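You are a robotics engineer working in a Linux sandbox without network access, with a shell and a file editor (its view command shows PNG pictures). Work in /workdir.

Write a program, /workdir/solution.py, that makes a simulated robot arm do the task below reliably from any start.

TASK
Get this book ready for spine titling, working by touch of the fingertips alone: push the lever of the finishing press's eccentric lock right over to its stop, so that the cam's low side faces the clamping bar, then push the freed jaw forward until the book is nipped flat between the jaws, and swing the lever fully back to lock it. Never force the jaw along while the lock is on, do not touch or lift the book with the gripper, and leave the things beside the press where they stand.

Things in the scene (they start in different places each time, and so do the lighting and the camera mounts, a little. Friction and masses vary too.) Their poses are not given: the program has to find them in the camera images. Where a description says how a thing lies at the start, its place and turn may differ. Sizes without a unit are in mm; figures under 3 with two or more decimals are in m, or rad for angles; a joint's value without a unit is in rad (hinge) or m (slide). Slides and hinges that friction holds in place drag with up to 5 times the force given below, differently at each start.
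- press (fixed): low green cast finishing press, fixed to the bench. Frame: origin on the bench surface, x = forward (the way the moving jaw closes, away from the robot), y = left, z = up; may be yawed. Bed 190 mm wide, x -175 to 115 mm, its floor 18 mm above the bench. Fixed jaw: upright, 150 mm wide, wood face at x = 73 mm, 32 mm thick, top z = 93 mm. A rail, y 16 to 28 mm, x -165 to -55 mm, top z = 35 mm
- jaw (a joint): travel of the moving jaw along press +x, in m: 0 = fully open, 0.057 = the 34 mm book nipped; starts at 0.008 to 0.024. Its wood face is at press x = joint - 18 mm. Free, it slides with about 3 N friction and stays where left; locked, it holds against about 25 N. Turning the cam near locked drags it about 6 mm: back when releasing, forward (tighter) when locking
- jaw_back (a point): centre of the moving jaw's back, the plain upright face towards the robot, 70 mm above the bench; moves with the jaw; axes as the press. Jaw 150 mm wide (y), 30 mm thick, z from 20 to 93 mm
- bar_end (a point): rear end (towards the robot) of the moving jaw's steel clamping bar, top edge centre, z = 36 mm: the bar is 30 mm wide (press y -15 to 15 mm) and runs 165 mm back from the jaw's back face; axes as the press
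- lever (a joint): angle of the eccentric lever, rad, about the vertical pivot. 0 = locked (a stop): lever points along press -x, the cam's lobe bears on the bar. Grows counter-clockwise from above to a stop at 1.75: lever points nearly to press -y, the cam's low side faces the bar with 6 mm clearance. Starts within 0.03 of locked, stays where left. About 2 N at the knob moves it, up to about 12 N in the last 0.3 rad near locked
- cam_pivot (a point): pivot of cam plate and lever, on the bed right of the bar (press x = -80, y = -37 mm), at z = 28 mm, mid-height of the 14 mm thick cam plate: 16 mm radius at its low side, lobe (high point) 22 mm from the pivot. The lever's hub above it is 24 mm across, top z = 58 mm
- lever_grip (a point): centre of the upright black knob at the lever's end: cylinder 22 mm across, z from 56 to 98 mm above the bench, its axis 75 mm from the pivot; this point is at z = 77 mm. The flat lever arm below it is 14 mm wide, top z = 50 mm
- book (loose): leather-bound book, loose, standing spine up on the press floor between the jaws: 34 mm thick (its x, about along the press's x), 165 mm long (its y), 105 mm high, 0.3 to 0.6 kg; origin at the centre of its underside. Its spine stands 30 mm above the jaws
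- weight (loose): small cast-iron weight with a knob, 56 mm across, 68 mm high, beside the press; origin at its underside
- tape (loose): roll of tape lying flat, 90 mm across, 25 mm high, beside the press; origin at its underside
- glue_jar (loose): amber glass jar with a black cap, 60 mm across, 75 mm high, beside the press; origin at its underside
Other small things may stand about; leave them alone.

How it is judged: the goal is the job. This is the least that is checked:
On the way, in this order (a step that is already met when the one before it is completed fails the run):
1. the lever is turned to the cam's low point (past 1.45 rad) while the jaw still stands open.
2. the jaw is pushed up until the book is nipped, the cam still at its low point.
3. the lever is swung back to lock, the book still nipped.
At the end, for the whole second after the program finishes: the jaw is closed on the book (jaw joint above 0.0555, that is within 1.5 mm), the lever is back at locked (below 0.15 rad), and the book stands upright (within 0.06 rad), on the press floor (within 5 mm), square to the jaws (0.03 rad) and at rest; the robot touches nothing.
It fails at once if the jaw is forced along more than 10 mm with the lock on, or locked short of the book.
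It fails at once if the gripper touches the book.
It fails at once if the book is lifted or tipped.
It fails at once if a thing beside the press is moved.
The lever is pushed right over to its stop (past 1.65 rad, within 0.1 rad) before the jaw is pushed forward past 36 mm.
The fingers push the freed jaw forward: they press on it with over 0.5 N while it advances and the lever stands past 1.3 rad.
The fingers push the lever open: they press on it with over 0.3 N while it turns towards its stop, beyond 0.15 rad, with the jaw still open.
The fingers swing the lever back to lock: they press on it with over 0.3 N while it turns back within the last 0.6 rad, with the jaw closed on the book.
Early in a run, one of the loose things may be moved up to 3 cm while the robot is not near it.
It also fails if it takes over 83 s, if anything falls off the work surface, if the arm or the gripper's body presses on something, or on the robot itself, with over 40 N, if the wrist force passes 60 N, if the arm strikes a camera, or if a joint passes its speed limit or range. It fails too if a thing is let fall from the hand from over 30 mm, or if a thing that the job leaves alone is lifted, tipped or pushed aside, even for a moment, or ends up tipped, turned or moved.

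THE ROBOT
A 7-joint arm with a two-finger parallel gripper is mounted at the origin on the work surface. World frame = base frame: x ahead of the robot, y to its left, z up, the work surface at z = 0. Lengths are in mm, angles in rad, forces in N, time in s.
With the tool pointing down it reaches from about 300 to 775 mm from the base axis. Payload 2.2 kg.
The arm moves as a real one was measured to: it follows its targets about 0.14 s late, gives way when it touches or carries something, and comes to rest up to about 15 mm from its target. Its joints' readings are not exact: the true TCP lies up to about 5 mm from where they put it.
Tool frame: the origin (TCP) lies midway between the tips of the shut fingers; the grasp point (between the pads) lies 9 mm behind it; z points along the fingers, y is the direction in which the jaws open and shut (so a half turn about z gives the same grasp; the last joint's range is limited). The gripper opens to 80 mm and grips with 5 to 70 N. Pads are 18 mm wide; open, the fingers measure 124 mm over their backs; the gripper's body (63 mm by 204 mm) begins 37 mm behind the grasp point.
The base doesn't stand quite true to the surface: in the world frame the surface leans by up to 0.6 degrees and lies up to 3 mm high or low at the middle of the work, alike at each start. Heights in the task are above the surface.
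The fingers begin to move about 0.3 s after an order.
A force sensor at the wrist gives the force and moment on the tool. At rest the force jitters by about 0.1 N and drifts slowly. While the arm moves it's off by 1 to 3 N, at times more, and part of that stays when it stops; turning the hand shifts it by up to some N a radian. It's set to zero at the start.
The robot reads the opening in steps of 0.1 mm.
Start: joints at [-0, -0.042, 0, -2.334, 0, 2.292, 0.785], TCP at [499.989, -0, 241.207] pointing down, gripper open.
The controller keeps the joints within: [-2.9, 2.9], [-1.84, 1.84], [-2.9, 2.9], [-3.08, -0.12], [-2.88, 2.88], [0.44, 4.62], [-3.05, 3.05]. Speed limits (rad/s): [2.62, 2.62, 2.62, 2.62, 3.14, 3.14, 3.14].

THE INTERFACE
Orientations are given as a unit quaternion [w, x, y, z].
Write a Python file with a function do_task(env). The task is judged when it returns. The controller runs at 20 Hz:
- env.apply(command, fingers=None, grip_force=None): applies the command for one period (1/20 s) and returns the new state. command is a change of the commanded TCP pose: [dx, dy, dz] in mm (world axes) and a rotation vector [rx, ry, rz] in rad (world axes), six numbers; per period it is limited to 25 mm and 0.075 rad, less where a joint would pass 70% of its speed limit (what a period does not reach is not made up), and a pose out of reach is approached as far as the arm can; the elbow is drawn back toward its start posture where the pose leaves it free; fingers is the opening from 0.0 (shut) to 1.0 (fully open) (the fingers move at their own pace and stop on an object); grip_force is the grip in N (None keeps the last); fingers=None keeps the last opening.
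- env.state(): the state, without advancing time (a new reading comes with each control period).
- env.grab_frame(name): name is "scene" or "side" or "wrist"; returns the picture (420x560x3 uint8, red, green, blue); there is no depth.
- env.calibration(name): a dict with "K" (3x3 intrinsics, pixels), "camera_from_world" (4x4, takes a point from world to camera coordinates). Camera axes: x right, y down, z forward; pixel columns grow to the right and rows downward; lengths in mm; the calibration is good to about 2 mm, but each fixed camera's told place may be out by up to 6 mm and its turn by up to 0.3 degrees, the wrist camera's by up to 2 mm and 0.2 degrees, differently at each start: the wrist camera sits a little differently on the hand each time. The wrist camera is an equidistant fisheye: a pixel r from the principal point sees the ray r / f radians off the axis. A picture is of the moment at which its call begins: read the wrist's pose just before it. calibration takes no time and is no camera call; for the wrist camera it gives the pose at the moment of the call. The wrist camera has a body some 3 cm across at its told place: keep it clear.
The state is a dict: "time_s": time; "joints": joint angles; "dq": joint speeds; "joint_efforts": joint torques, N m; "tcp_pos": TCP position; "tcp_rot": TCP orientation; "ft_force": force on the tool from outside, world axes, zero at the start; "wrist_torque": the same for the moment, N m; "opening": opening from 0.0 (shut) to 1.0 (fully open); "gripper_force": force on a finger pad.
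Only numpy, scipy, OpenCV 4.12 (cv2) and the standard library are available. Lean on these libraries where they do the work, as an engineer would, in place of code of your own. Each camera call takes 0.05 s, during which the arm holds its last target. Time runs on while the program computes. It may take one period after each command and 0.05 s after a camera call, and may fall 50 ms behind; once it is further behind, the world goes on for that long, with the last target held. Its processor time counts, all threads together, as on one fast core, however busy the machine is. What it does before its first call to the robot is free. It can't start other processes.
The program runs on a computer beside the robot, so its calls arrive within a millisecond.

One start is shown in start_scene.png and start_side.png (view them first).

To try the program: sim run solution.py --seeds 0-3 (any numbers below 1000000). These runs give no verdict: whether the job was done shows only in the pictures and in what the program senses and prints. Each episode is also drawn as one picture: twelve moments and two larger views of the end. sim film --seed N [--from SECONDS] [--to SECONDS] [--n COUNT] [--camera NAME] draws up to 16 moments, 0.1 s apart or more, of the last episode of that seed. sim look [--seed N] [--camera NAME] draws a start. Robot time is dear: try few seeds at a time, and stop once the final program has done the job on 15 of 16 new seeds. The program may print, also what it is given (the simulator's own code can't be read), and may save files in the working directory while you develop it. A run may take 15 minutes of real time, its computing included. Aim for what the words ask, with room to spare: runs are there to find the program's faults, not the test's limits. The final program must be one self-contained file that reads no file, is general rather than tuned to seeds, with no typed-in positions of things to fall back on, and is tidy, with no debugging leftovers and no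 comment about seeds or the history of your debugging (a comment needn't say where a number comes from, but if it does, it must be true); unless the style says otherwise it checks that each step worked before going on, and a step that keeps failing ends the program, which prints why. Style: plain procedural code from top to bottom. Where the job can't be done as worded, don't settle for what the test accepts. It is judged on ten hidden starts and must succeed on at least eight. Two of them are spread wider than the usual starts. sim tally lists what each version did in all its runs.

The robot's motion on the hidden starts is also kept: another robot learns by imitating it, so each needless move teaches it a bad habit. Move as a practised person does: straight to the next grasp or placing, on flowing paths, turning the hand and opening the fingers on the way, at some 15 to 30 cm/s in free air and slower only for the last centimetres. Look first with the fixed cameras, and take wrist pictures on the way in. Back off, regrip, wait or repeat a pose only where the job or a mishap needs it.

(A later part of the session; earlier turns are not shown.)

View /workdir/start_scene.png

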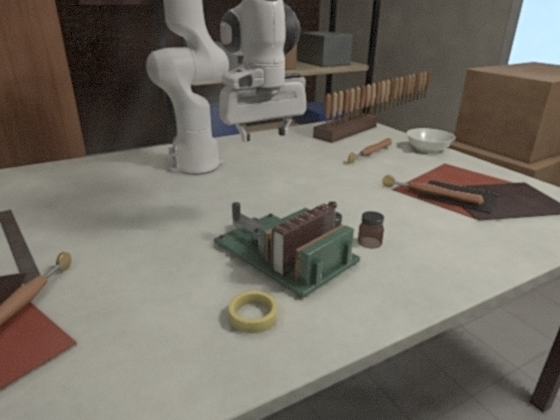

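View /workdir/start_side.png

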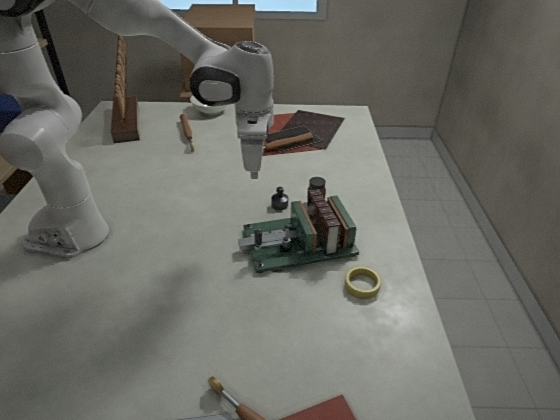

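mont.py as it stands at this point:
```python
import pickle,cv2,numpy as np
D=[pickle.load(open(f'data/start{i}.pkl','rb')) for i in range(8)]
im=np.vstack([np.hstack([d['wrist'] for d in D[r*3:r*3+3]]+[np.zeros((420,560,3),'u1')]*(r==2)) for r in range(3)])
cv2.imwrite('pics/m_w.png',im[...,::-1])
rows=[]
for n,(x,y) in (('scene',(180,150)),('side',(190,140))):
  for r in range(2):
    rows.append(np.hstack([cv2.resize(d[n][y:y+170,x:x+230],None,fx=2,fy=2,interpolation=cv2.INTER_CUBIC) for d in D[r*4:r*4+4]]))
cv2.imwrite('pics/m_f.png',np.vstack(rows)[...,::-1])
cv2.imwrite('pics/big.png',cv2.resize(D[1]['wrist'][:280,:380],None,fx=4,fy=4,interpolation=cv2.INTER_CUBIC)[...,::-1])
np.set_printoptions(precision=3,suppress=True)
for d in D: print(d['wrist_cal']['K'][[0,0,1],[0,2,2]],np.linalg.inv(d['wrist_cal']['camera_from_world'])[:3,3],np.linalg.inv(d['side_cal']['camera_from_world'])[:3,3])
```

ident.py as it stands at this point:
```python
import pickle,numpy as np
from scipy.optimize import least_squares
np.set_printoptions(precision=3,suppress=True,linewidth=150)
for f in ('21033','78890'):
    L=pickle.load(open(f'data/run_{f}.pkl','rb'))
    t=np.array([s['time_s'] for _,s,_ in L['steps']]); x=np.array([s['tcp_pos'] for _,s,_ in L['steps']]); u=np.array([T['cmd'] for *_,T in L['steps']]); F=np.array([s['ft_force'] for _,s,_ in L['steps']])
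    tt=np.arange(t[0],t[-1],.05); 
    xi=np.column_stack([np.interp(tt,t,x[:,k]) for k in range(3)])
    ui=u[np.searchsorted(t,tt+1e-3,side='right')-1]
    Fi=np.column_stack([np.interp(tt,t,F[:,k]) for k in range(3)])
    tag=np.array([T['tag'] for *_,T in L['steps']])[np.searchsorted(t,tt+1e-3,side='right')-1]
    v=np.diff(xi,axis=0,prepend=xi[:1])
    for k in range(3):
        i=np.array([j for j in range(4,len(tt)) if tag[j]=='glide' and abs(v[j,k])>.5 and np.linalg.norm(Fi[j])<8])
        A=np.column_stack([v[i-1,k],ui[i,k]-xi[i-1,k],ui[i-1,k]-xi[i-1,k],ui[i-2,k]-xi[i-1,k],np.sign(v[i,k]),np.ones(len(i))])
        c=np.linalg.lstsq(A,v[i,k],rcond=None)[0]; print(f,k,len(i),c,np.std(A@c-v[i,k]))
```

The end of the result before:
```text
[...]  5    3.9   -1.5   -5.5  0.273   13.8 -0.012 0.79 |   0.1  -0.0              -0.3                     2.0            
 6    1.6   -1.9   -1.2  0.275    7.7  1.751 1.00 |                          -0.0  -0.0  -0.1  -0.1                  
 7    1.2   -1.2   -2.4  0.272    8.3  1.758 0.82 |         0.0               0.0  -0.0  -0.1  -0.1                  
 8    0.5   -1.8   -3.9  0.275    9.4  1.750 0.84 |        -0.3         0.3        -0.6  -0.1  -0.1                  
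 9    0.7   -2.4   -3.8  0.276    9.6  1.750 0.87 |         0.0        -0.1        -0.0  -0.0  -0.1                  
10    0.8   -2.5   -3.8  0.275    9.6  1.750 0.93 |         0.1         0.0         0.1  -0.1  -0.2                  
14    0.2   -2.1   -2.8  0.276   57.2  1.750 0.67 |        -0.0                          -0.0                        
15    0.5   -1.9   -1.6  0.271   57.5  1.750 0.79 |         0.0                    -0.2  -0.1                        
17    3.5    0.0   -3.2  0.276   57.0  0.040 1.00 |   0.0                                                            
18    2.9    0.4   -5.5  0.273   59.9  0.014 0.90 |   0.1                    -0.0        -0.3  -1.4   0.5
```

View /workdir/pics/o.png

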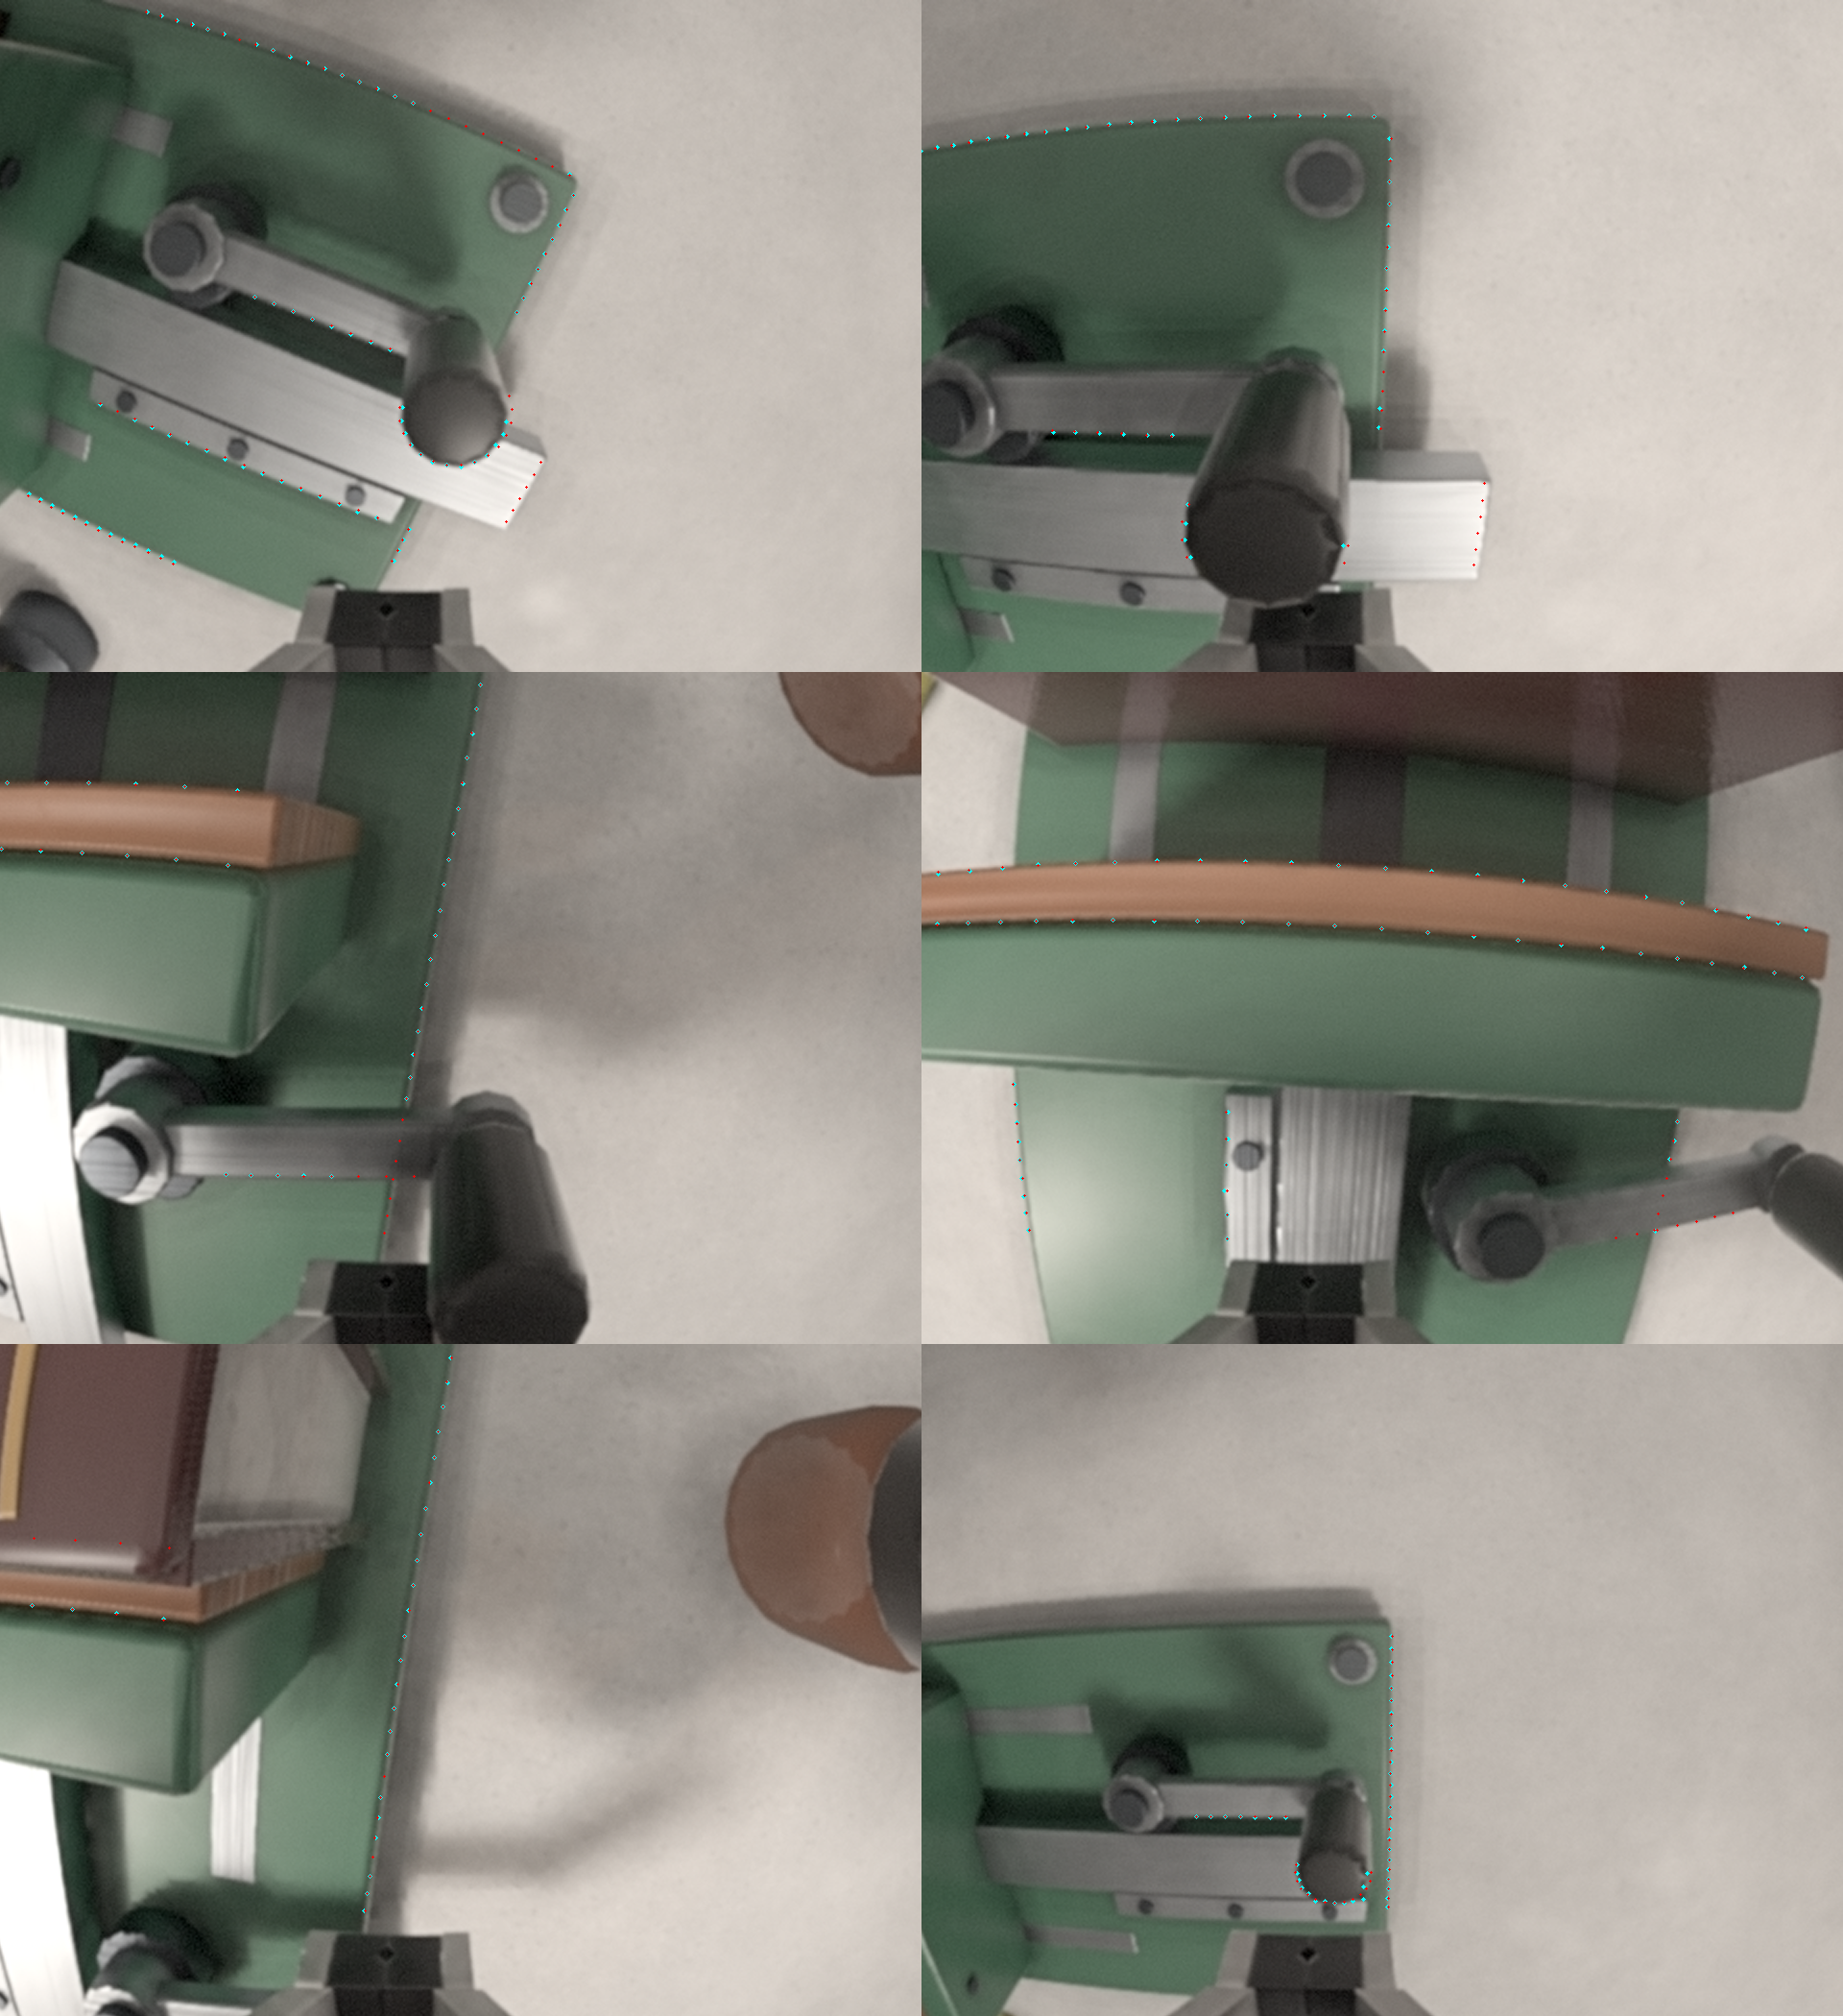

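```bash
cd /workdir; cat > gains.py <<'E'
import numpy as np
for a,b in ((.74,(.05,.014,.039)),(.705,(.014,.054,.071)),(.8,(.03,.02,.02)),(.75,(.02,.02,.0))):
  print(a,b)
  for kp in (0,1,1.5,2):
    row=[]
    for kd in (0,1,2,3,4):
        z=np.poly1d([1,0]); B=b[0]*z**2+b[1]*z+b[2]
        ch=((z-1)*(z-a)+sum(b)*z)*z**2+B*((kp+kd)*z-kd)
        r=ch.r; r=r[np.abs(r)>.3]; s=np.log(r.astype(complex)); row.append('%.2f/z%.2f'%(np.abs(r).max(),(-s.real/np.abs(s)).min()))
    print('  kp',kp,row)
E
python3 gains.py
cat > solution.py <<'E'
"""Unlock a finishing press, push its jaw up to the book and lock it again, with the shut fingertips.

The fixed cameras find the press and the wrist camera refines its pose. Each push follows the moving
part until the wrist feels it stop. Lengths are in mm, angles in rad, forces in N, times in s.
"""
import cv2
import numpy as np
from scipy.spatial.transform import Rotation

cv2.setNumThreads(1)

# The press, in its own frame.
BED_REAR, BED_FRONT, BED_HALF, BED_TOP = -175.0, 115.0, 95.0, 18.0
BED_BEVEL = 0.7
JAW_FACE, JAW_BACK, JAW_HALF, JAW_TOP, WOOD = -18.0, -48.0, 75.0, 93.0, 8.0
JAW_LEAST_START, JAW_NIPPED, FIXED_FACE = 8.0, 57.0, 73.0
PIVOT = np.array([-80.0, -37.0, 0.0])
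LEVER_LENGTH, LEVER_STOP, KNOB_RADIUS, KNOB_TOP = 75.0, 1.75, 11.0, 98.0
UP = np.array([0.0, 0.0, 1.0])

# An estimate of the press is [x, y, z, yaw, jaw travel, lever angle]; a doubt is the spread of each.
YAW, JAW, LEVER = 3, 4, 5
FIRST_DOUBT = np.array([20.0, 20.0, 3.0, 0.1, 3.0, 0.03])
LATER_DOUBT = np.array([2.0, 2.0, 1.0, 0.005, 3.0, 0.1])
WRIST_WINDOW = (555, 295)       # columns and rows of the wrist picture that the hand leaves free

# The hand.
KNOB_HEIGHT, KNOB_STANDOFF = 79.0, KNOB_RADIUS + 8.5    # TCP height, and distance from the knob's axis
JAW_HEIGHT, JAW_STANDOFF = 75.0, 6.0                    # TCP height, and distance from the jaw's back
JAW_TILT = 0.2                  # leans the gripper's body away from the book
CLEAR_HEIGHT = 140.0
RUN_UP = 8.0                    # gap at which a free move hands over to a push
WRIST_TURN_LIMIT = 2.1          # clockwise from the arm's bearing; keeps the last joint in range

# Motion.
PERIOD, LAG = 0.05, 0.16
STIFFEN, DAMPEN = 1.2, 0.1      # gains on the errors in position and velocity
FREE_SPEED, TURN_SPEED = 220.0, 1.4
TOUCH_SPEED, SEAT_SPEED, LEVER_SPEED, JAW_SPEED = 40.0, 22.0, 90.0, 60.0
SEAT_FORCE, MAX_FORCE = 7.0, 42.0
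END_WINDOW = 7.0                # how far from its expected place a stop may be felt
TRIES = 3


# ---------------------------------------------------------------- geometry

def heading(angle):
    return np.array([np.cos(angle), np.sin(angle), 0.0])


def yaw_matrix(yaw):
    return np.column_stack([heading(yaw), heading(yaw + np.pi / 2), UP])


def to_world(press, points):
    return points @ yaw_matrix(press[YAW]).T + press[:3]


def to_press(press, points):
    return (points - press[:3]) @ yaw_matrix(press[YAW])


def knob_axis(lever):
    return PIVOT - LEVER_LENGTH * heading(lever)


# ---------------------------------------------------------------- vision

def take_view(env, name):
    """A white-balanced picture, as greenness and lightness, with its calibration."""
    calibration = env.calibration(name)
    rgb = env.grab_frame(name).astype(np.float32)
    coarse = rgb[::8, ::8].reshape(-1, 3)
    bright = coarse[coarse.min(axis=1) >= np.percentile(coarse.min(axis=1), 75)]
    red_gain, green_gain, _ = 160.0 / np.median(bright, axis=0)
    light = cv2.GaussianBlur(rgb[..., 1] * green_gain, (0, 0), 0.8)
    green = light - cv2.GaussianBlur(rgb[..., 0] * red_gain, (0, 0), 0.8)
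    return {"green": green, "light": light, "fisheye": name == "wrist",
            "K": np.asarray(calibration["K"]), "pose": np.asarray(calibration["camera_from_world"])}


def project(view, points):
    ray = points @ view["pose"][:3, :3].T + view["pose"][:3, 3]
    if view["fisheye"]:
        off_axis = np.hypot(ray[..., 0], ray[..., 1]) + 1e-9
        scale = np.arctan2(off_axis, ray[..., 2]) / off_axis
    else:
        scale = 1.0 / ray[..., 2]
    return ray[..., :2] * scale[..., None] * np.diag(view["K"])[:2] + view["K"][:2, 2]


def sample(image, pixels):
    return cv2.remap(image, pixels.astype(np.float32), None, cv2.INTER_LINEAR, borderMode=cv2.BORDER_REPLICATE)


def in_window(pixels):
    return ((pixels > 4) & (pixels < WRIST_WINDOW)).all(axis=-1)


def eye_point(view, press):
    return to_press(press, np.linalg.inv(view["pose"])[:3, 3])


def find_bed(views):
    """Match the green bed's rim in plan views of the bench. Returns a rough estimate and its score."""
    cell, rim = 5.0, 25.0
    xs, ys = np.arange(200.0, 1000.0, cell), np.arange(-470.0, 470.0, cell)
    plane = np.stack(np.broadcast_arrays(xs[:, None], ys, BED_TOP / 2), axis=-1)
    plan = np.mean([sample(np.clip(8 * view["green"] / (view["light"] + 15) - 0.5, 0, 1), project(view, plane))
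                    for view in views], axis=0)
    span = np.arange(-220.0, 221.0, cell)
    patch = np.stack(np.broadcast_arrays(span[:, None], span, 0.0), axis=-1)
    matches = []
    for yaw in np.arange(-1.0, 1.01, 0.05):
        x, y, _ = np.moveaxis(patch @ yaw_matrix(yaw), -1, 0)
        beyond = np.maximum(np.maximum(BED_REAR - x, x - BED_FRONT), np.abs(y) - BED_HALF)
        inner, outer = (beyond < 0) & (beyond > -rim), (beyond > 0) & (beyond < rim)
        template = (inner / inner.sum() - outer / outer.sum()).astype(np.float32)
        _, score, _, (column, row) = cv2.minMaxLoc(cv2.matchTemplate(plan, template, cv2.TM_CCORR))
        matches.append((score, xs[row] - span[0], ys[column] - span[0], yaw))
    score, x, y, yaw = max(matches)
    return np.array([x, y, 0.0, yaw, JAW_LEAST_START, 0.0]), score


def find_jaw(view, press):
    """The travel that puts the jaw's brown facing in front of its green top; the old one if unseen."""
    travels = np.arange(-4.0, JAW_NIPPED + 5)
    seam = np.stack(np.broadcast_arrays(travels[:, None] + JAW_FACE - WOOD, np.linspace(-70, 70, 15), JAW_TOP), axis=-1)
    iron, wood = (project(view, to_world(press, seam + [shift, 0, 0])) for shift in (-3, 3))
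    seen = in_window(iron) & in_window(wood)
    contrast = (sample(view["green"], iron) - sample(view["green"], wood)) * seen
    scores = contrast.sum(axis=1) / np.maximum(seen.sum(axis=1), 3)
    return travels[scores.argmax()] if scores.max() > 40 else press[JAW]


def find_lever(view, press):
    """The angle at which the black knob stands out on both flanks; the old one if unseen."""
    angles = np.arange(-0.1, LEVER_STOP + 0.11, 0.02)
    axes = np.array([knob_axis(angle) for angle in angles])
    flank = np.cross(eye_point(view, press) - axes, UP)
    flank /= np.linalg.norm(flank, axis=1, keepdims=True)
    points = axes[:, None] + np.linspace(66, KNOB_TOP, 9)[:, None] * UP
    shade = view["green"] + view["light"] / 4
    pixels = [project(view, to_world(press, points + offset * flank[:, None])) for offset in (-14, -7, 0, 7, 14)]
    values = np.array([sample(shade, p) for p in pixels])
    contrast = np.minimum(values[0], values[-1]) - values[1:-1].mean(axis=0)
    seen = in_window(np.array(pixels)).all(axis=0)
    scores = (contrast * seen).sum(axis=1) / np.maximum(seen.sum(axis=1), 3)
    return angles[scores.argmax()] if scores.max() > 3 else press[LEVER]


def outline(press, eye):
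    """Points on the press's edges. A row holds a point, the edge's direction, the direction out of
    the part, and how greenness and lightness are weighed to get a value that rises outwards."""
    ahead, left = heading(0.0), heading(np.pi / 2)
    arm, across = heading(press[LEVER]), heading(press[LEVER] + np.pi / 2)
    knob = knob_axis(press[LEVER])
    flank = np.cross(eye - knob, UP) / np.hypot(*(eye - knob)[:2])
    rear, half, top = BED_REAR + BED_BEVEL, BED_HALF - BED_BEVEL, BED_TOP - BED_BEVEL
    bed, wood, steel, black = (-1, 0), (1, 0), (0.5, -0.2), (1, 0.25)
    edges = [([rear, -90, top], left, 180, -ahead, bed, 36),
             ([-160, 28, 35], ahead, 100, left, steel, 12),
             ([press[JAW] + JAW_FACE - WOOD, -70, JAW_TOP], left, 140, -ahead - 9 * UP, wood, 24)]
    for side in (-1, 1):
        edges += [([rear + 4, side * half, top], ahead, 280, side * left, bed, 50),
                  (knob + 14 * arm + side * 7 * across + 50 * UP, arm, 40, side * across, steel, 8),
                  (knob + side * KNOB_RADIUS * flank + 68 * UP, UP, 28, side * flank, black, 8)]
    return np.vstack([np.column_stack([start + np.linspace(0, length, count)[:, None] * along,
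                                       np.tile([*along, *out, *weights], (count, 1))])
                      for start, along, length, out, weights, count in edges])


def unhidden(press, points, eye):
    """Whether the line of sight to each point clears the jaws, the book, the bar and the knob."""
    back, knob = press[JAW] + JAW_BACK, knob_axis(press[LEVER])
    boxes = np.array([[[back, -JAW_HALF, 20], [back + 30, JAW_HALF, JAW_TOP]],
                      [[back + 32, -86, BED_TOP], [FIXED_FACE, 86, 123]],
                      [[FIXED_FACE, -JAW_HALF, BED_TOP], [FIXED_FACE + 32, JAW_HALF, JAW_TOP]],
                      [[back - 165, -15, BED_TOP], [back, 28, 35]],
                      [knob + [-7, -7, 40], knob + [7, 7, KNOB_TOP]]])
    start = points + 0.5 * UP
    crossings = (boxes[:, :, None] - start) / (eye - start + 1e-9)
    enter, leave = crossings.min(axis=1).max(axis=-1), crossings.max(axis=1).min(axis=-1)
    return ~((enter < leave) & (leave > 0)).any(axis=0)


def match_edges(view, press, eye, reach):
    """Search across each model edge, up to reach pixels, for the sharpest step of the right colour."""
    points, along, out, weights = np.split(outline(press, eye), [3, 6, 9], axis=1)
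    pixels = project(view, to_world(press, points))
    normal = (project(view, to_world(press, points + along)) - pixels) @ [[0, 1], [-1, 0]]
    outward = project(view, to_world(press, points + out * [1, 1, 0])) - pixels
    normal *= (np.sign((normal * outward).sum(axis=1)) / np.linalg.norm(normal, axis=1))[:, None]
    sight = (eye - points) / np.linalg.norm(eye - points, axis=1, keepdims=True)
    expected = in_window(pixels) & unhidden(press, points, eye) & ((sight * out).sum(axis=1) < 0.05)

    offsets = np.arange(-reach - 1, reach + 1.1, 0.5)
    scan = pixels[:, None] + offsets[:, None] * normal[:, None]
    profile = weights[:, :1] * sample(view["green"], scan) + weights[:, 1:] * sample(view["light"], scan)
    slope = profile[:, 4:] - profile[:, :-4]
    peak, strength = slope.argmax(axis=1), slope.max(axis=1)
    crest = np.clip(slope - 0.7 * strength[:, None], 0, None) * (np.abs(np.arange(slope.shape[1]) - peak[:, None]) <= 4)
    shift = crest @ offsets[2:-2] / (crest.sum(axis=1) + 1e-9)
    found = expected & (strength > 2) & (peak > 0) & (peak < slope.shape[1] - 1)
    return expected, found, pixels + shift[:, None] * normal, normal


def fit_press(view, guess, doubt, reaches):
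    """Fit the outline to a wrist picture. Returns the estimate and the share of edge points that agree."""
    press, eye = guess.copy(), eye_point(view, guess)
    nudges = np.diag([0.1, 0.1, 0.1, 0.001, 0.1, 0.001])
    for reach in reaches:
        expected, found, target, normal = match_edges(view, press, eye, reach)
        trials = np.array([to_world(p, outline(p, eye)[found, :3]) for p in (press, *(press + nudges))])
        misses = ((project(view, trials) - target[found]) * normal[found]).sum(axis=-1)
        jacobian = (misses[1:] - misses[0]).T / np.diag(nudges)
        residual = misses[0]
        for _ in range(6):
            weighted = jacobian.T * 0.25 / (1 + (residual / max(0.7, reach / 5)) ** 2)
            step = -np.linalg.solve(weighted @ jacobian + np.diag(doubt ** -2),
                                    weighted @ misses[0] + (press - guess) / doubt ** 2)
            residual = misses[0] + jacobian @ step
        press += step
    return press, (np.abs(residual) < 1.5).sum() / max(expected.sum(), 30)


def locate_press(env):
    """The press as seen from the start pose, or None."""
    for _ in range(TRIES):
        fixed = [take_view(env, name) for name in ("scene", "side")]
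        wrist = take_view(env, "wrist")
        press, score = find_bed(fixed)
        press, _ = fit_press(wrist, press, FIRST_DOUBT * [1, 1, 1, 1, 0.01, 1], (28, 16, 8))
        press[JAW] = find_jaw(wrist, press)
        press, agreement = fit_press(wrist, press, FIRST_DOUBT, (6, 3))
        if score > 0.1 and agreement > 0.5:
            return press
    return None


def look(rig):
    """Bring the estimate up to date from a wrist picture, provided the picture fits the model."""
    view = take_view(rig["env"], "wrist")
    press = rig["press"].copy()
    press[JAW], press[LEVER] = find_jaw(view, press), find_lever(view, press)
    press, agreement = fit_press(view, press, LATER_DOUBT, (10, 5, 3))
    if agreement > 0.5:
        rig["press"] = press
    rig["state"] = rig["env"].state()


# ---------------------------------------------------------------- motion

def make_rig(env, press):
    """What the steps share: the latest state, the estimate of the press and the commanded pose."""
    state = env.state()
    rotation = Rotation.from_quat(state["tcp_rot"], scalar_first=True)
    rig = {"env": env, "press": press, "state": state, "position": np.array(state["tcp_pos"]), "rotation": rotation,
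           "yaw": rotation.as_euler("ZYX")[0] - press[YAW], "tilt": 0.0}
    restart_track(rig)
    return rig


def tip(rig):
    return to_press(rig["press"], rig["state"]["tcp_pos"])


def restart_track(rig):
    """Let the wanted track start from where the fingertips are."""
    now, position = rig["state"]["time_s"], np.array(rig["state"]["tcp_pos"])
    rig["track"] = [[now - PERIOD, *position]]
    rig["error"] = (now - PERIOD, np.zeros(3))


def servo(rig, point, yaw, tilt):
    """One period towards a pose in the press's frame. The arm is soft, so its distance from where
    the track was LAG ago is added to the target."""
    now, wanted = rig["state"]["time_s"], to_world(rig["press"], point)
    rig["track"] = rig["track"][-9:] + [[now, *wanted]]
    times, *track = np.transpose(rig["track"])
    error = np.array([np.interp(now - LAG, times, axis) for axis in track]) - rig["state"]["tcp_pos"]
    then, last_error = rig["error"]
    move = wanted + STIFFEN * error + DAMPEN * (error - last_error) / (now - then) - rig["position"]
    move *= 20.0 / max(20.0, np.linalg.norm(move))

    world_yaw = max(yaw + rig["press"][YAW], np.arctan2(wanted[1], wanted[0]) - WRIST_TURN_LIMIT)
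    turn = (Rotation.from_euler("ZYX", [world_yaw, -tilt, np.pi]) * rig["rotation"].inv()).as_rotvec()
    turn *= 0.074 / max(0.074, np.linalg.norm(turn))

    rig.update(position=rig["position"] + move, rotation=Rotation.from_rotvec(turn) * rig["rotation"],
               yaw=yaw, tilt=tilt, error=(now, error))
    rig["state"] = rig["env"].apply(np.r_[move, turn], fingers=0.0, grip_force=30.0)


def glide(rig, points, yaw, tilt, end_speed, look_at=None):
    """A free move along the Bezier curve of the given control points, turning the hand on the way.
    A wrist picture is taken when the share look_at of its time has passed."""
    curve = np.array([tip(rig), *points])[:, None]
    blend = np.linspace(0, 1, 100)[:, None]
    while len(curve) > 1:
        curve = curve[:-1] * (1 - blend) + curve[1:] * blend
    curve = curve[0]
    distance = np.r_[0, np.cumsum(np.linalg.norm(np.diff(curve, axis=0), axis=1))]

    first_yaw, first_tilt = rig["yaw"], rig["tilt"]
    duration = max(distance[-1] / (0.6 * FREE_SPEED), abs(yaw - first_yaw) / (0.8 * TURN_SPEED), 0.7)
    cruise = (distance[-1] / duration - 0.25 * end_speed) / 0.6
    phases = np.linspace(0, 1, 100)
    travelled = np.cumsum(np.interp(phases, [0, 0.3, 0.5, 1], [0, cruise, cruise, end_speed]))
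    turned = np.cumsum(np.interp(phases, [0, 0.2, 0.8, 1], [0, 1, 1, 0]))

    began, phase = rig["state"]["time_s"], 0.0
    count = np.ceil(duration / PERIOD)
    while phase < 0.999:
        if look_at is not None and phase >= look_at:
            look(rig)
            look_at = None
        phase = ((rig["state"]["time_s"] - began) / PERIOD + 1) / count
        along = np.interp(phase, phases, travelled / travelled[-1]) * distance[-1]
        share = np.interp(phase, phases, turned / turned[-1])
        servo(rig, np.array([np.interp(along, distance, axis) for axis in curve.T]),
              first_yaw + share * (yaw - first_yaw), first_tilt + share * (tilt - first_tilt))


def push(rig, pose_at, progress_of, start, end, cruise):
    """Push a part along its path, from start (where it stands) to its stop at end, then ease off.
    pose_at(s) gives the tip's point, push direction, yaw and tilt at s mm along the path, and
    progress_of(point) the s of a tip point. Returns whether the stop was felt where expected."""
    wanted, speed, seated = start - RUN_UP, TOUCH_SPEED, False
    moved_at, moving_force = -np.inf, 0.0
    deadline = rig["state"]["time_s"] + 8.0
    while rig["state"]["time_s"] < deadline:
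        progress = progress_of(tip(rig))
        force = rig["state"]["ft_force"] @ yaw_matrix(rig["press"][YAW])
        resistance = -force @ pose_at(progress)[1]
        if progress > moved_at + 0.5:
            moved_at, moving_force = progress, resistance
        overloaded = np.linalg.norm(force) > MAX_FORCE
        seated = abs(progress - end) < END_WINDOW and (overloaded or resistance > moving_force + SEAT_FORCE)
        if seated or overloaded or progress > end + END_WINDOW:
            break
        lead = progress + speed * LAG
        speed = min(cruise, TOUCH_SPEED + 3 * max(progress - start, 0), SEAT_SPEED + 4 * max(end - 3 - lead, 0))
        wanted += speed * PERIOD
        # The thrust acts along the tangent at the fingertips, however far the arm gives way.
        anchor = min(wanted, lead, end)
        point, direction, yaw, tilt = pose_at(anchor)
        servo(rig, point + (wanted - anchor) * direction, yaw, tilt)
    restart_track(rig)
    servo(rig, tip(rig), rig["yaw"], rig["tilt"])
    return seated


def come_to(rig, pose, level_route):
    """Glide to RUN_UP short of a pushing pose: along level_route, or from above if the hand is up."""
    point, direction, yaw, tilt = pose
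    target, behind = point - RUN_UP * direction, point - (RUN_UP + 16) * direction
    if tip(rig)[2] > KNOB_TOP:
        glide(rig, [behind + 90 * UP, behind, target], yaw, tilt, TOUCH_SPEED, look_at=0.55)
    else:
        glide(rig, [*level_route, behind, target], yaw, tilt, TOUCH_SPEED)


def withdraw(rig, direction):
    """Leave a part that was pushed along direction, rise clear of the press and look at it."""
    back = tip(rig) - 12 * direction
    top = np.r_[back[:2], CLEAR_HEIGHT]
    glide(rig, [back, back, top], rig["yaw"], rig["tilt"], 0.0)
    look(rig)


# ---------------------------------------------------------------- the job

def swing_lever(rig, sense, level_route):
    """Push the knob to the open stop (sense 1) or the locked one (sense -1). The hand turns with
    the lever, so the flat side of the shut fingers stays square to the knob."""
    def pose_at(s):
        lever = sense * s / LEVER_LENGTH
        yaw = lever - np.pi / 2
        direction = sense * heading(yaw)
        return knob_axis(lever) - KNOB_STANDOFF * direction + KNOB_HEIGHT * UP, direction, yaw, 0.0

    def progress_of(point):
        x, y, _ = PIVOT - point
        return LEVER_LENGTH * (sense * np.arctan2(y, x) + np.arcsin(KNOB_STANDOFF / max(np.hypot(x, y), KNOB_STANDOFF)))

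    start = sense * rig["press"][LEVER] * LEVER_LENGTH
    end = LEVER_STOP * LEVER_LENGTH if sense > 0 else 0.0
    come_to(rig, pose_at(start), level_route)
    seated = push(rig, pose_at, progress_of, start, end, LEVER_SPEED)
    rig["press"][LEVER] = np.clip(sense * progress_of(tip(rig)) / LEVER_LENGTH, 0, LEVER_STOP)
    return seated


def open_lock(rig):
    """Each step returns None when it has worked, or else withdraws the hand and returns the fault."""
    seated = swing_lever(rig, 1, [])
    look(rig)
    if seated and rig["press"][LEVER] > LEVER_STOP - 0.1:
        return None
    withdraw(rig, heading(rig["yaw"]))
    return f"the lever did not come to its stop; it is at {rig['press'][LEVER]:.2f} rad"


def nip_book(rig):
    def pose_at(travel):
        return np.array([travel + JAW_BACK - JAW_STANDOFF, 0.0, JAW_HEIGHT]), heading(0.0), 0.0, JAW_TILT

    def progress_of(point):
        return point[0] - JAW_BACK + JAW_STANDOFF

    start, off_knob = rig["press"][JAW], tip(rig) - 16 * heading(0.0)
    come_to(rig, pose_at(start), [off_knob, off_knob * [1, 0, 1]])
    seated = push(rig, pose_at, progress_of, start, JAW_NIPPED, JAW_SPEED)
    rig["press"][JAW] = min(progress_of(tip(rig)), JAW_NIPPED)
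    if seated:
        return None
    withdraw(rig, heading(0.0))
    return f"the jaw did not nip the book; it is at {rig['press'][JAW]:.0f} mm"


def close_lock(rig):
    off_jaw = tip(rig) - 20 * heading(0.0)
    past_knob = np.array([off_jaw[0] + 10, knob_axis(LEVER_STOP)[1] + 10, KNOB_HEIGHT])
    seated = swing_lever(rig, -1, [off_jaw, past_knob])
    withdraw(rig, -heading(rig["yaw"]))
    if seated and rig["press"][LEVER] < 0.1:
        return None
    return f"the lever did not lock; it is at {rig['press'][LEVER]:.2f} rad"


def do_task(env):
    press = locate_press(env)
    if press is None:
        print("Stopped: the cameras do not show the press.")
        return
    rig = make_rig(env, press)
    for step in (open_lock, nip_book, close_lock):
        for attempt in range(1, TRIES + 1):
            fault = step(rig)
            if fault is None:
                break
            print(f"Try {attempt} of {TRIES}: {fault}.")
        else:
            print(f"Stopped: {fault}.")
            return
    print("The book is nipped and the press is locked.")
E
cat > off.py <<'E'
import pickle,sys,time,glob
import solution as S
from solution import *
np.set_printoptions(precision=3,suppress=True,linewidth=170)
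class E:
    def __init__(s,d): s.d=d
    def calibration(s,n): return s.d[n+'_cal']
    def grab_frame(s,n): return s.d[n]
    def state(s): return None
if __name__=='__main__':
  for i in range(8):
    d=pickle.load(open(f'data/start{i}.pkl','rb')); t=time.process_time()
    p=locate_press(E(d)); t=time.process_time()-t
    V=take_view(E(d),'wrist')
    print(p,'%.3f'%t,find_bed([take_view(E(d),n) for n in('scene','side')]),'%.2f'%find_lever(V,p+[0,0,0,0,0,9]),'%.2f'%fit_press(V,p,FIRST_DOUBT,(3,))[1])
  for f in ('21033','78890'):
    L=pickle.load(open(f'data/run_{f}.pkl','rb')); d={}
    for n,s,c,im in L['frames'][:3]: d[n]=im; d[n+'_cal']=c
    P0=locate_press(E(d)); print(P0)
    for k,(n,s,c,im) in enumerate([x for x in L['frames'] if x[0]=='wrist']):
        if k in (11,12,13): continue
        e=E({'wrist':im,'wrist_cal':c}); t=time.process_time(); V=take_view(e,'wrist'); g=P0.copy()
        j,l=find_jaw(V,g+[0,0,0,0,99,0]),find_lever(V,g+[0,0,0,0,0,9])
        g[JAW]=j if j<90 else (g[JAW] if k<11 else 57); g[LEVER]=l if l<5 else (1.75 if 5<k<16 else 0)
        p,q=fit_press(V,g,LATER_DOUBT,(10,5,3)); p[:3]=to_press(P0,p[:3])
        print(k,'%.0f %.2f'%(j,l),p,'%.2f %.3f'%(q,time.process_time()-t))
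E
python3 off.py
```

```text
0.74 (0.05, 0.014, 0.039)
  kp 0 ['0.86/z0.43', '0.77/z0.64', '0.73/z0.69', '0.81/z0.33', '0.85/z0.29']
  kp 1 ['0.91/z0.20', '0.86/z0.30', '0.80/z0.38', '0.76/z0.32', '0.75/z0.28']
  kp 1.5 ['0.93/z0.13', '0.89/z0.21', '0.84/z0.28', '0.81/z0.31', '0.79/z0.28']
  kp 2 ['0.95/z0.09', '0.91/z0.15', '0.88/z0.20', '0.84/z0.24', '0.83/z0.24']
0.705 (0.014, 0.054, 0.071)
  kp 0 ['0.84/z0.43', '0.70/z0.58', '0.77/z0.33', '0.83/z0.23', '0.88/z0.14']
  kp 1 ['0.94/z0.11', '0.90/z0.17', '0.88/z0.17', '0.91/z0.12', '0.95/z0.06']
  kp 1.5 ['0.98/z0.03', '0.95/z0.07', '0.94/z0.08', '0.96/z0.06', '0.99/z0.02']
  kp 2 ['1.02/z-0.03', '1.00/z0.00', '0.99/z0.01', '1.00/z-0.00', '1.02/z-0.03']
0.8 (0.03, 0.02, 0.02)
  kp 0 ['0.89/z0.40', '0.84/z0.56', '0.77/z0.76', '0.78/z0.81', '0.84/z0.65']
  kp 1 ['0.93/z0.20', '0.89/z0.29', '0.84/z0.38', '0.78/z0.48', '0.72/z0.53']
  kp 1.5 ['0.94/z0.14', '0.91/z0.21', '0.87/z0.29', '0.82/z0.37', '0.78/z0.42']
  kp 2 ['0.96/z0.10', '0.93/z0.16', '0.89/z0.22', '0.85/z0.28', '0.82/z0.33']
0.75 (0.02, 0.02, 0.0)
  kp 0 ['0.87/z0.67', '0.84/z0.80', '0.81/z0.93', '0.85/z1.00', '0.88/z1.00']
  kp 1 ['0.88/z0.43', '0.85/z0.52', '0.82/z0.61', '0.79/z0.71', '0.75/z0.82']
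  kp 1.5 ['0.88/z0.37', '0.86/z0.44', '0.83/z0.52', '0.80/z0.61', '0.76/z0.70']
  kp 2 ['0.89/z0.32', '0.86/z0.39', '0.84/z0.46', '0.81/z0.53', '0.77/z0.61']
[604.794  58.36   -3.269  -0.288   8.56    0.025] 0.126 (array([595. ,  65. ,   0. ,  -0.3,   8. ,   0. ]), 0.2559179961681366) 0.08 0.78
[622.246  97.613  -3.546   0.271  12.264  -0.001] 0.058 (array([630. ,  95. ,   0. ,   0.3,   8. ,   0. ]), 0.32952937483787537) -0.02 0.96
[643.047 -75.48   -3.001  -0.244  10.865  -0.037] 0.058 (array([645.  , -70.  ,   0.  ,  -0.25,   8.  ,   0.  ]), 0.26400893926620483) -0.06 0.75
[615.998 -71.978  -1.842   0.051   9.126  -0.001] 0.059 (array([625., -75.,   0.,   0.,   8.,   0.]), 0.5019589066505432) 0.00 0.93
[645.229  -1.569  -6.346  -0.249   7.933   0.011] 0.060 (array([635.  ,   5.  ,   0.  ,  -0.25,   8.  ,   0.  ]), 0.3503718376159668) -0.02 0.78
[633.098  55.737  -5.71   -0.129   8.419  -0.006] 0.058 (array([635.  ,  60.  ,   0.  ,  -0.15,   8.  ,   0.  ]), 0.4519349932670593) -0.04 0.93
[645.957  71.421  -4.418  -0.073   4.278   0.01 ] 0.058 (array([635.  ,  80.  ,   0.  ,  -0.05,   8.  ,   0.  ]), 0.39205029606819153) 0.10 0.80
[625.214  85.177  -3.741  -0.163  12.316   0.014] 0.059 (array([625.  ,  95.  ,   0.  ,  -0.15,   8.  ,   0.  ]), 0.3590925335884094) -0.02 0.95
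[604.794  58.36   -3.269  -0.288   8.56    0.025]
0 9 0.08 [-0.265  0.023 -0.023 -0.288  8.829  0.027] 0.78 0.012
1 9 0.00 [-0.203  0.483 -0.287 -0.288  9.112  0.032] 0.76 0.010
2 10 0.02 [-0.58   0.995 -0.115 -0.288 10.135  0.044] 0.76 0.010
3 108 0.82 [ 0.704  1.282  0.207 -0.289 10.061  0.838] 0.54 0.010
4 108 9.03 [-0.321  1.609  0.753 -0.288  8.56   0.024] 0.62 0.009
5 108 9.03 [ 0.752  1.761  0.204 -0.288  8.56   0.013] 0.52 0.010
6 6 1.44 [ 0.292  1.538  0.014 -0.288  5.648  1.49 ] 0.61 0.010
7 6 1.60 [-0.109 -0.092  0.789 -0.291  6.18   1.549] 0.60 0.009
8 6 1.62 [-0.006  0.153  0.309 -0.286  6.312  1.591] 0.79 0.009
9 7 1.60 [-0.065 -0.016  0.452 -0.285  6.873  1.598] 0.78 0.009
10 8 9.03 [-0.211 -0.151  0.504 -0.286  7.517  1.75 ] 0.85 0.009
14 108 9.03 [-0.    -0.52   0.009 -0.289 57.     1.75 ] 0.73 0.009
15 45 9.03 [ 0.213 -0.475  0.128 -0.289 45.479  1.75 ] 0.89 0.010
16 108 0.68 [-0.012  0.012  0.    -0.288 57.     0.677] 0.03 0.010
17 108 0.66 [ 0.019 -0.018  0.    -0.288 57.     0.665] 0.07 0.010
18 108 1.54 [ 0.168 -0.481  0.    -0.288 57.     1.57 ] 0.03 0.010
[622.246  97.613  -3.546   0.271  12.264  -0.001]
0 12 -0.02 [-0.189  0.045 -0.262  0.271 12.553 -0.002] 0.96 0.010
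1 13 -0.02 [ 0.302  0.1   -0.339  0.272 12.842 -0.004] 0.96 0.010
2 14 -0.04 [ 1.469 -0.069 -0.345  0.272 12.982  0.012] 0.92 0.010
3 111 -0.02 [ 2.305 -0.645  0.134  0.271 13.424  0.015] 0.87 0.010
4 111 -0.10 [ 2.798 -0.829  0.947  0.273 12.264 -0.036] 0.79 0.010
5 111 0.04 [ 2.973 -1.005  0.368  0.274 12.264  0.004] 0.86 0.010
6 8 1.68 [ 0.614 -0.377  0.648  0.271  8.202  1.742] 0.87 0.010
7 9 1.72 [ 0.413 -1.172  0.441  0.269  8.728  1.76 ] 0.73 0.010
8 9 1.82 [-0.186 -1.036  0.529  0.274  9.573  1.753] 0.83 0.010
9 10 1.84 [-0.154 -1.143  0.453  0.275  9.984  1.759] 0.82 0.010
10 10 9.00 [ 0.025 -1.356  0.4    0.275  9.955  1.757] 0.90 0.010
14 111 9.00 [-0.002 -1.793  0.049  0.272 56.99   1.75 ] 0.67 0.010
15 56 9.00 [ 0.311 -1.881 -0.028  0.27  56.707  1.75 ] 0.94 0.010
16 111 9.00 [ 2.571  0.003 -0.037  0.272 57.     0.   ] 0.43 0.010
17 111 0.38 [ 2.618  0.369  0.054  0.272 57.     0.34 ] 0.57 0.010
18 111 0.06 [ 2.548 -0.141 -0.127  0.271 57.29   0.004] 0.82 0.010
```

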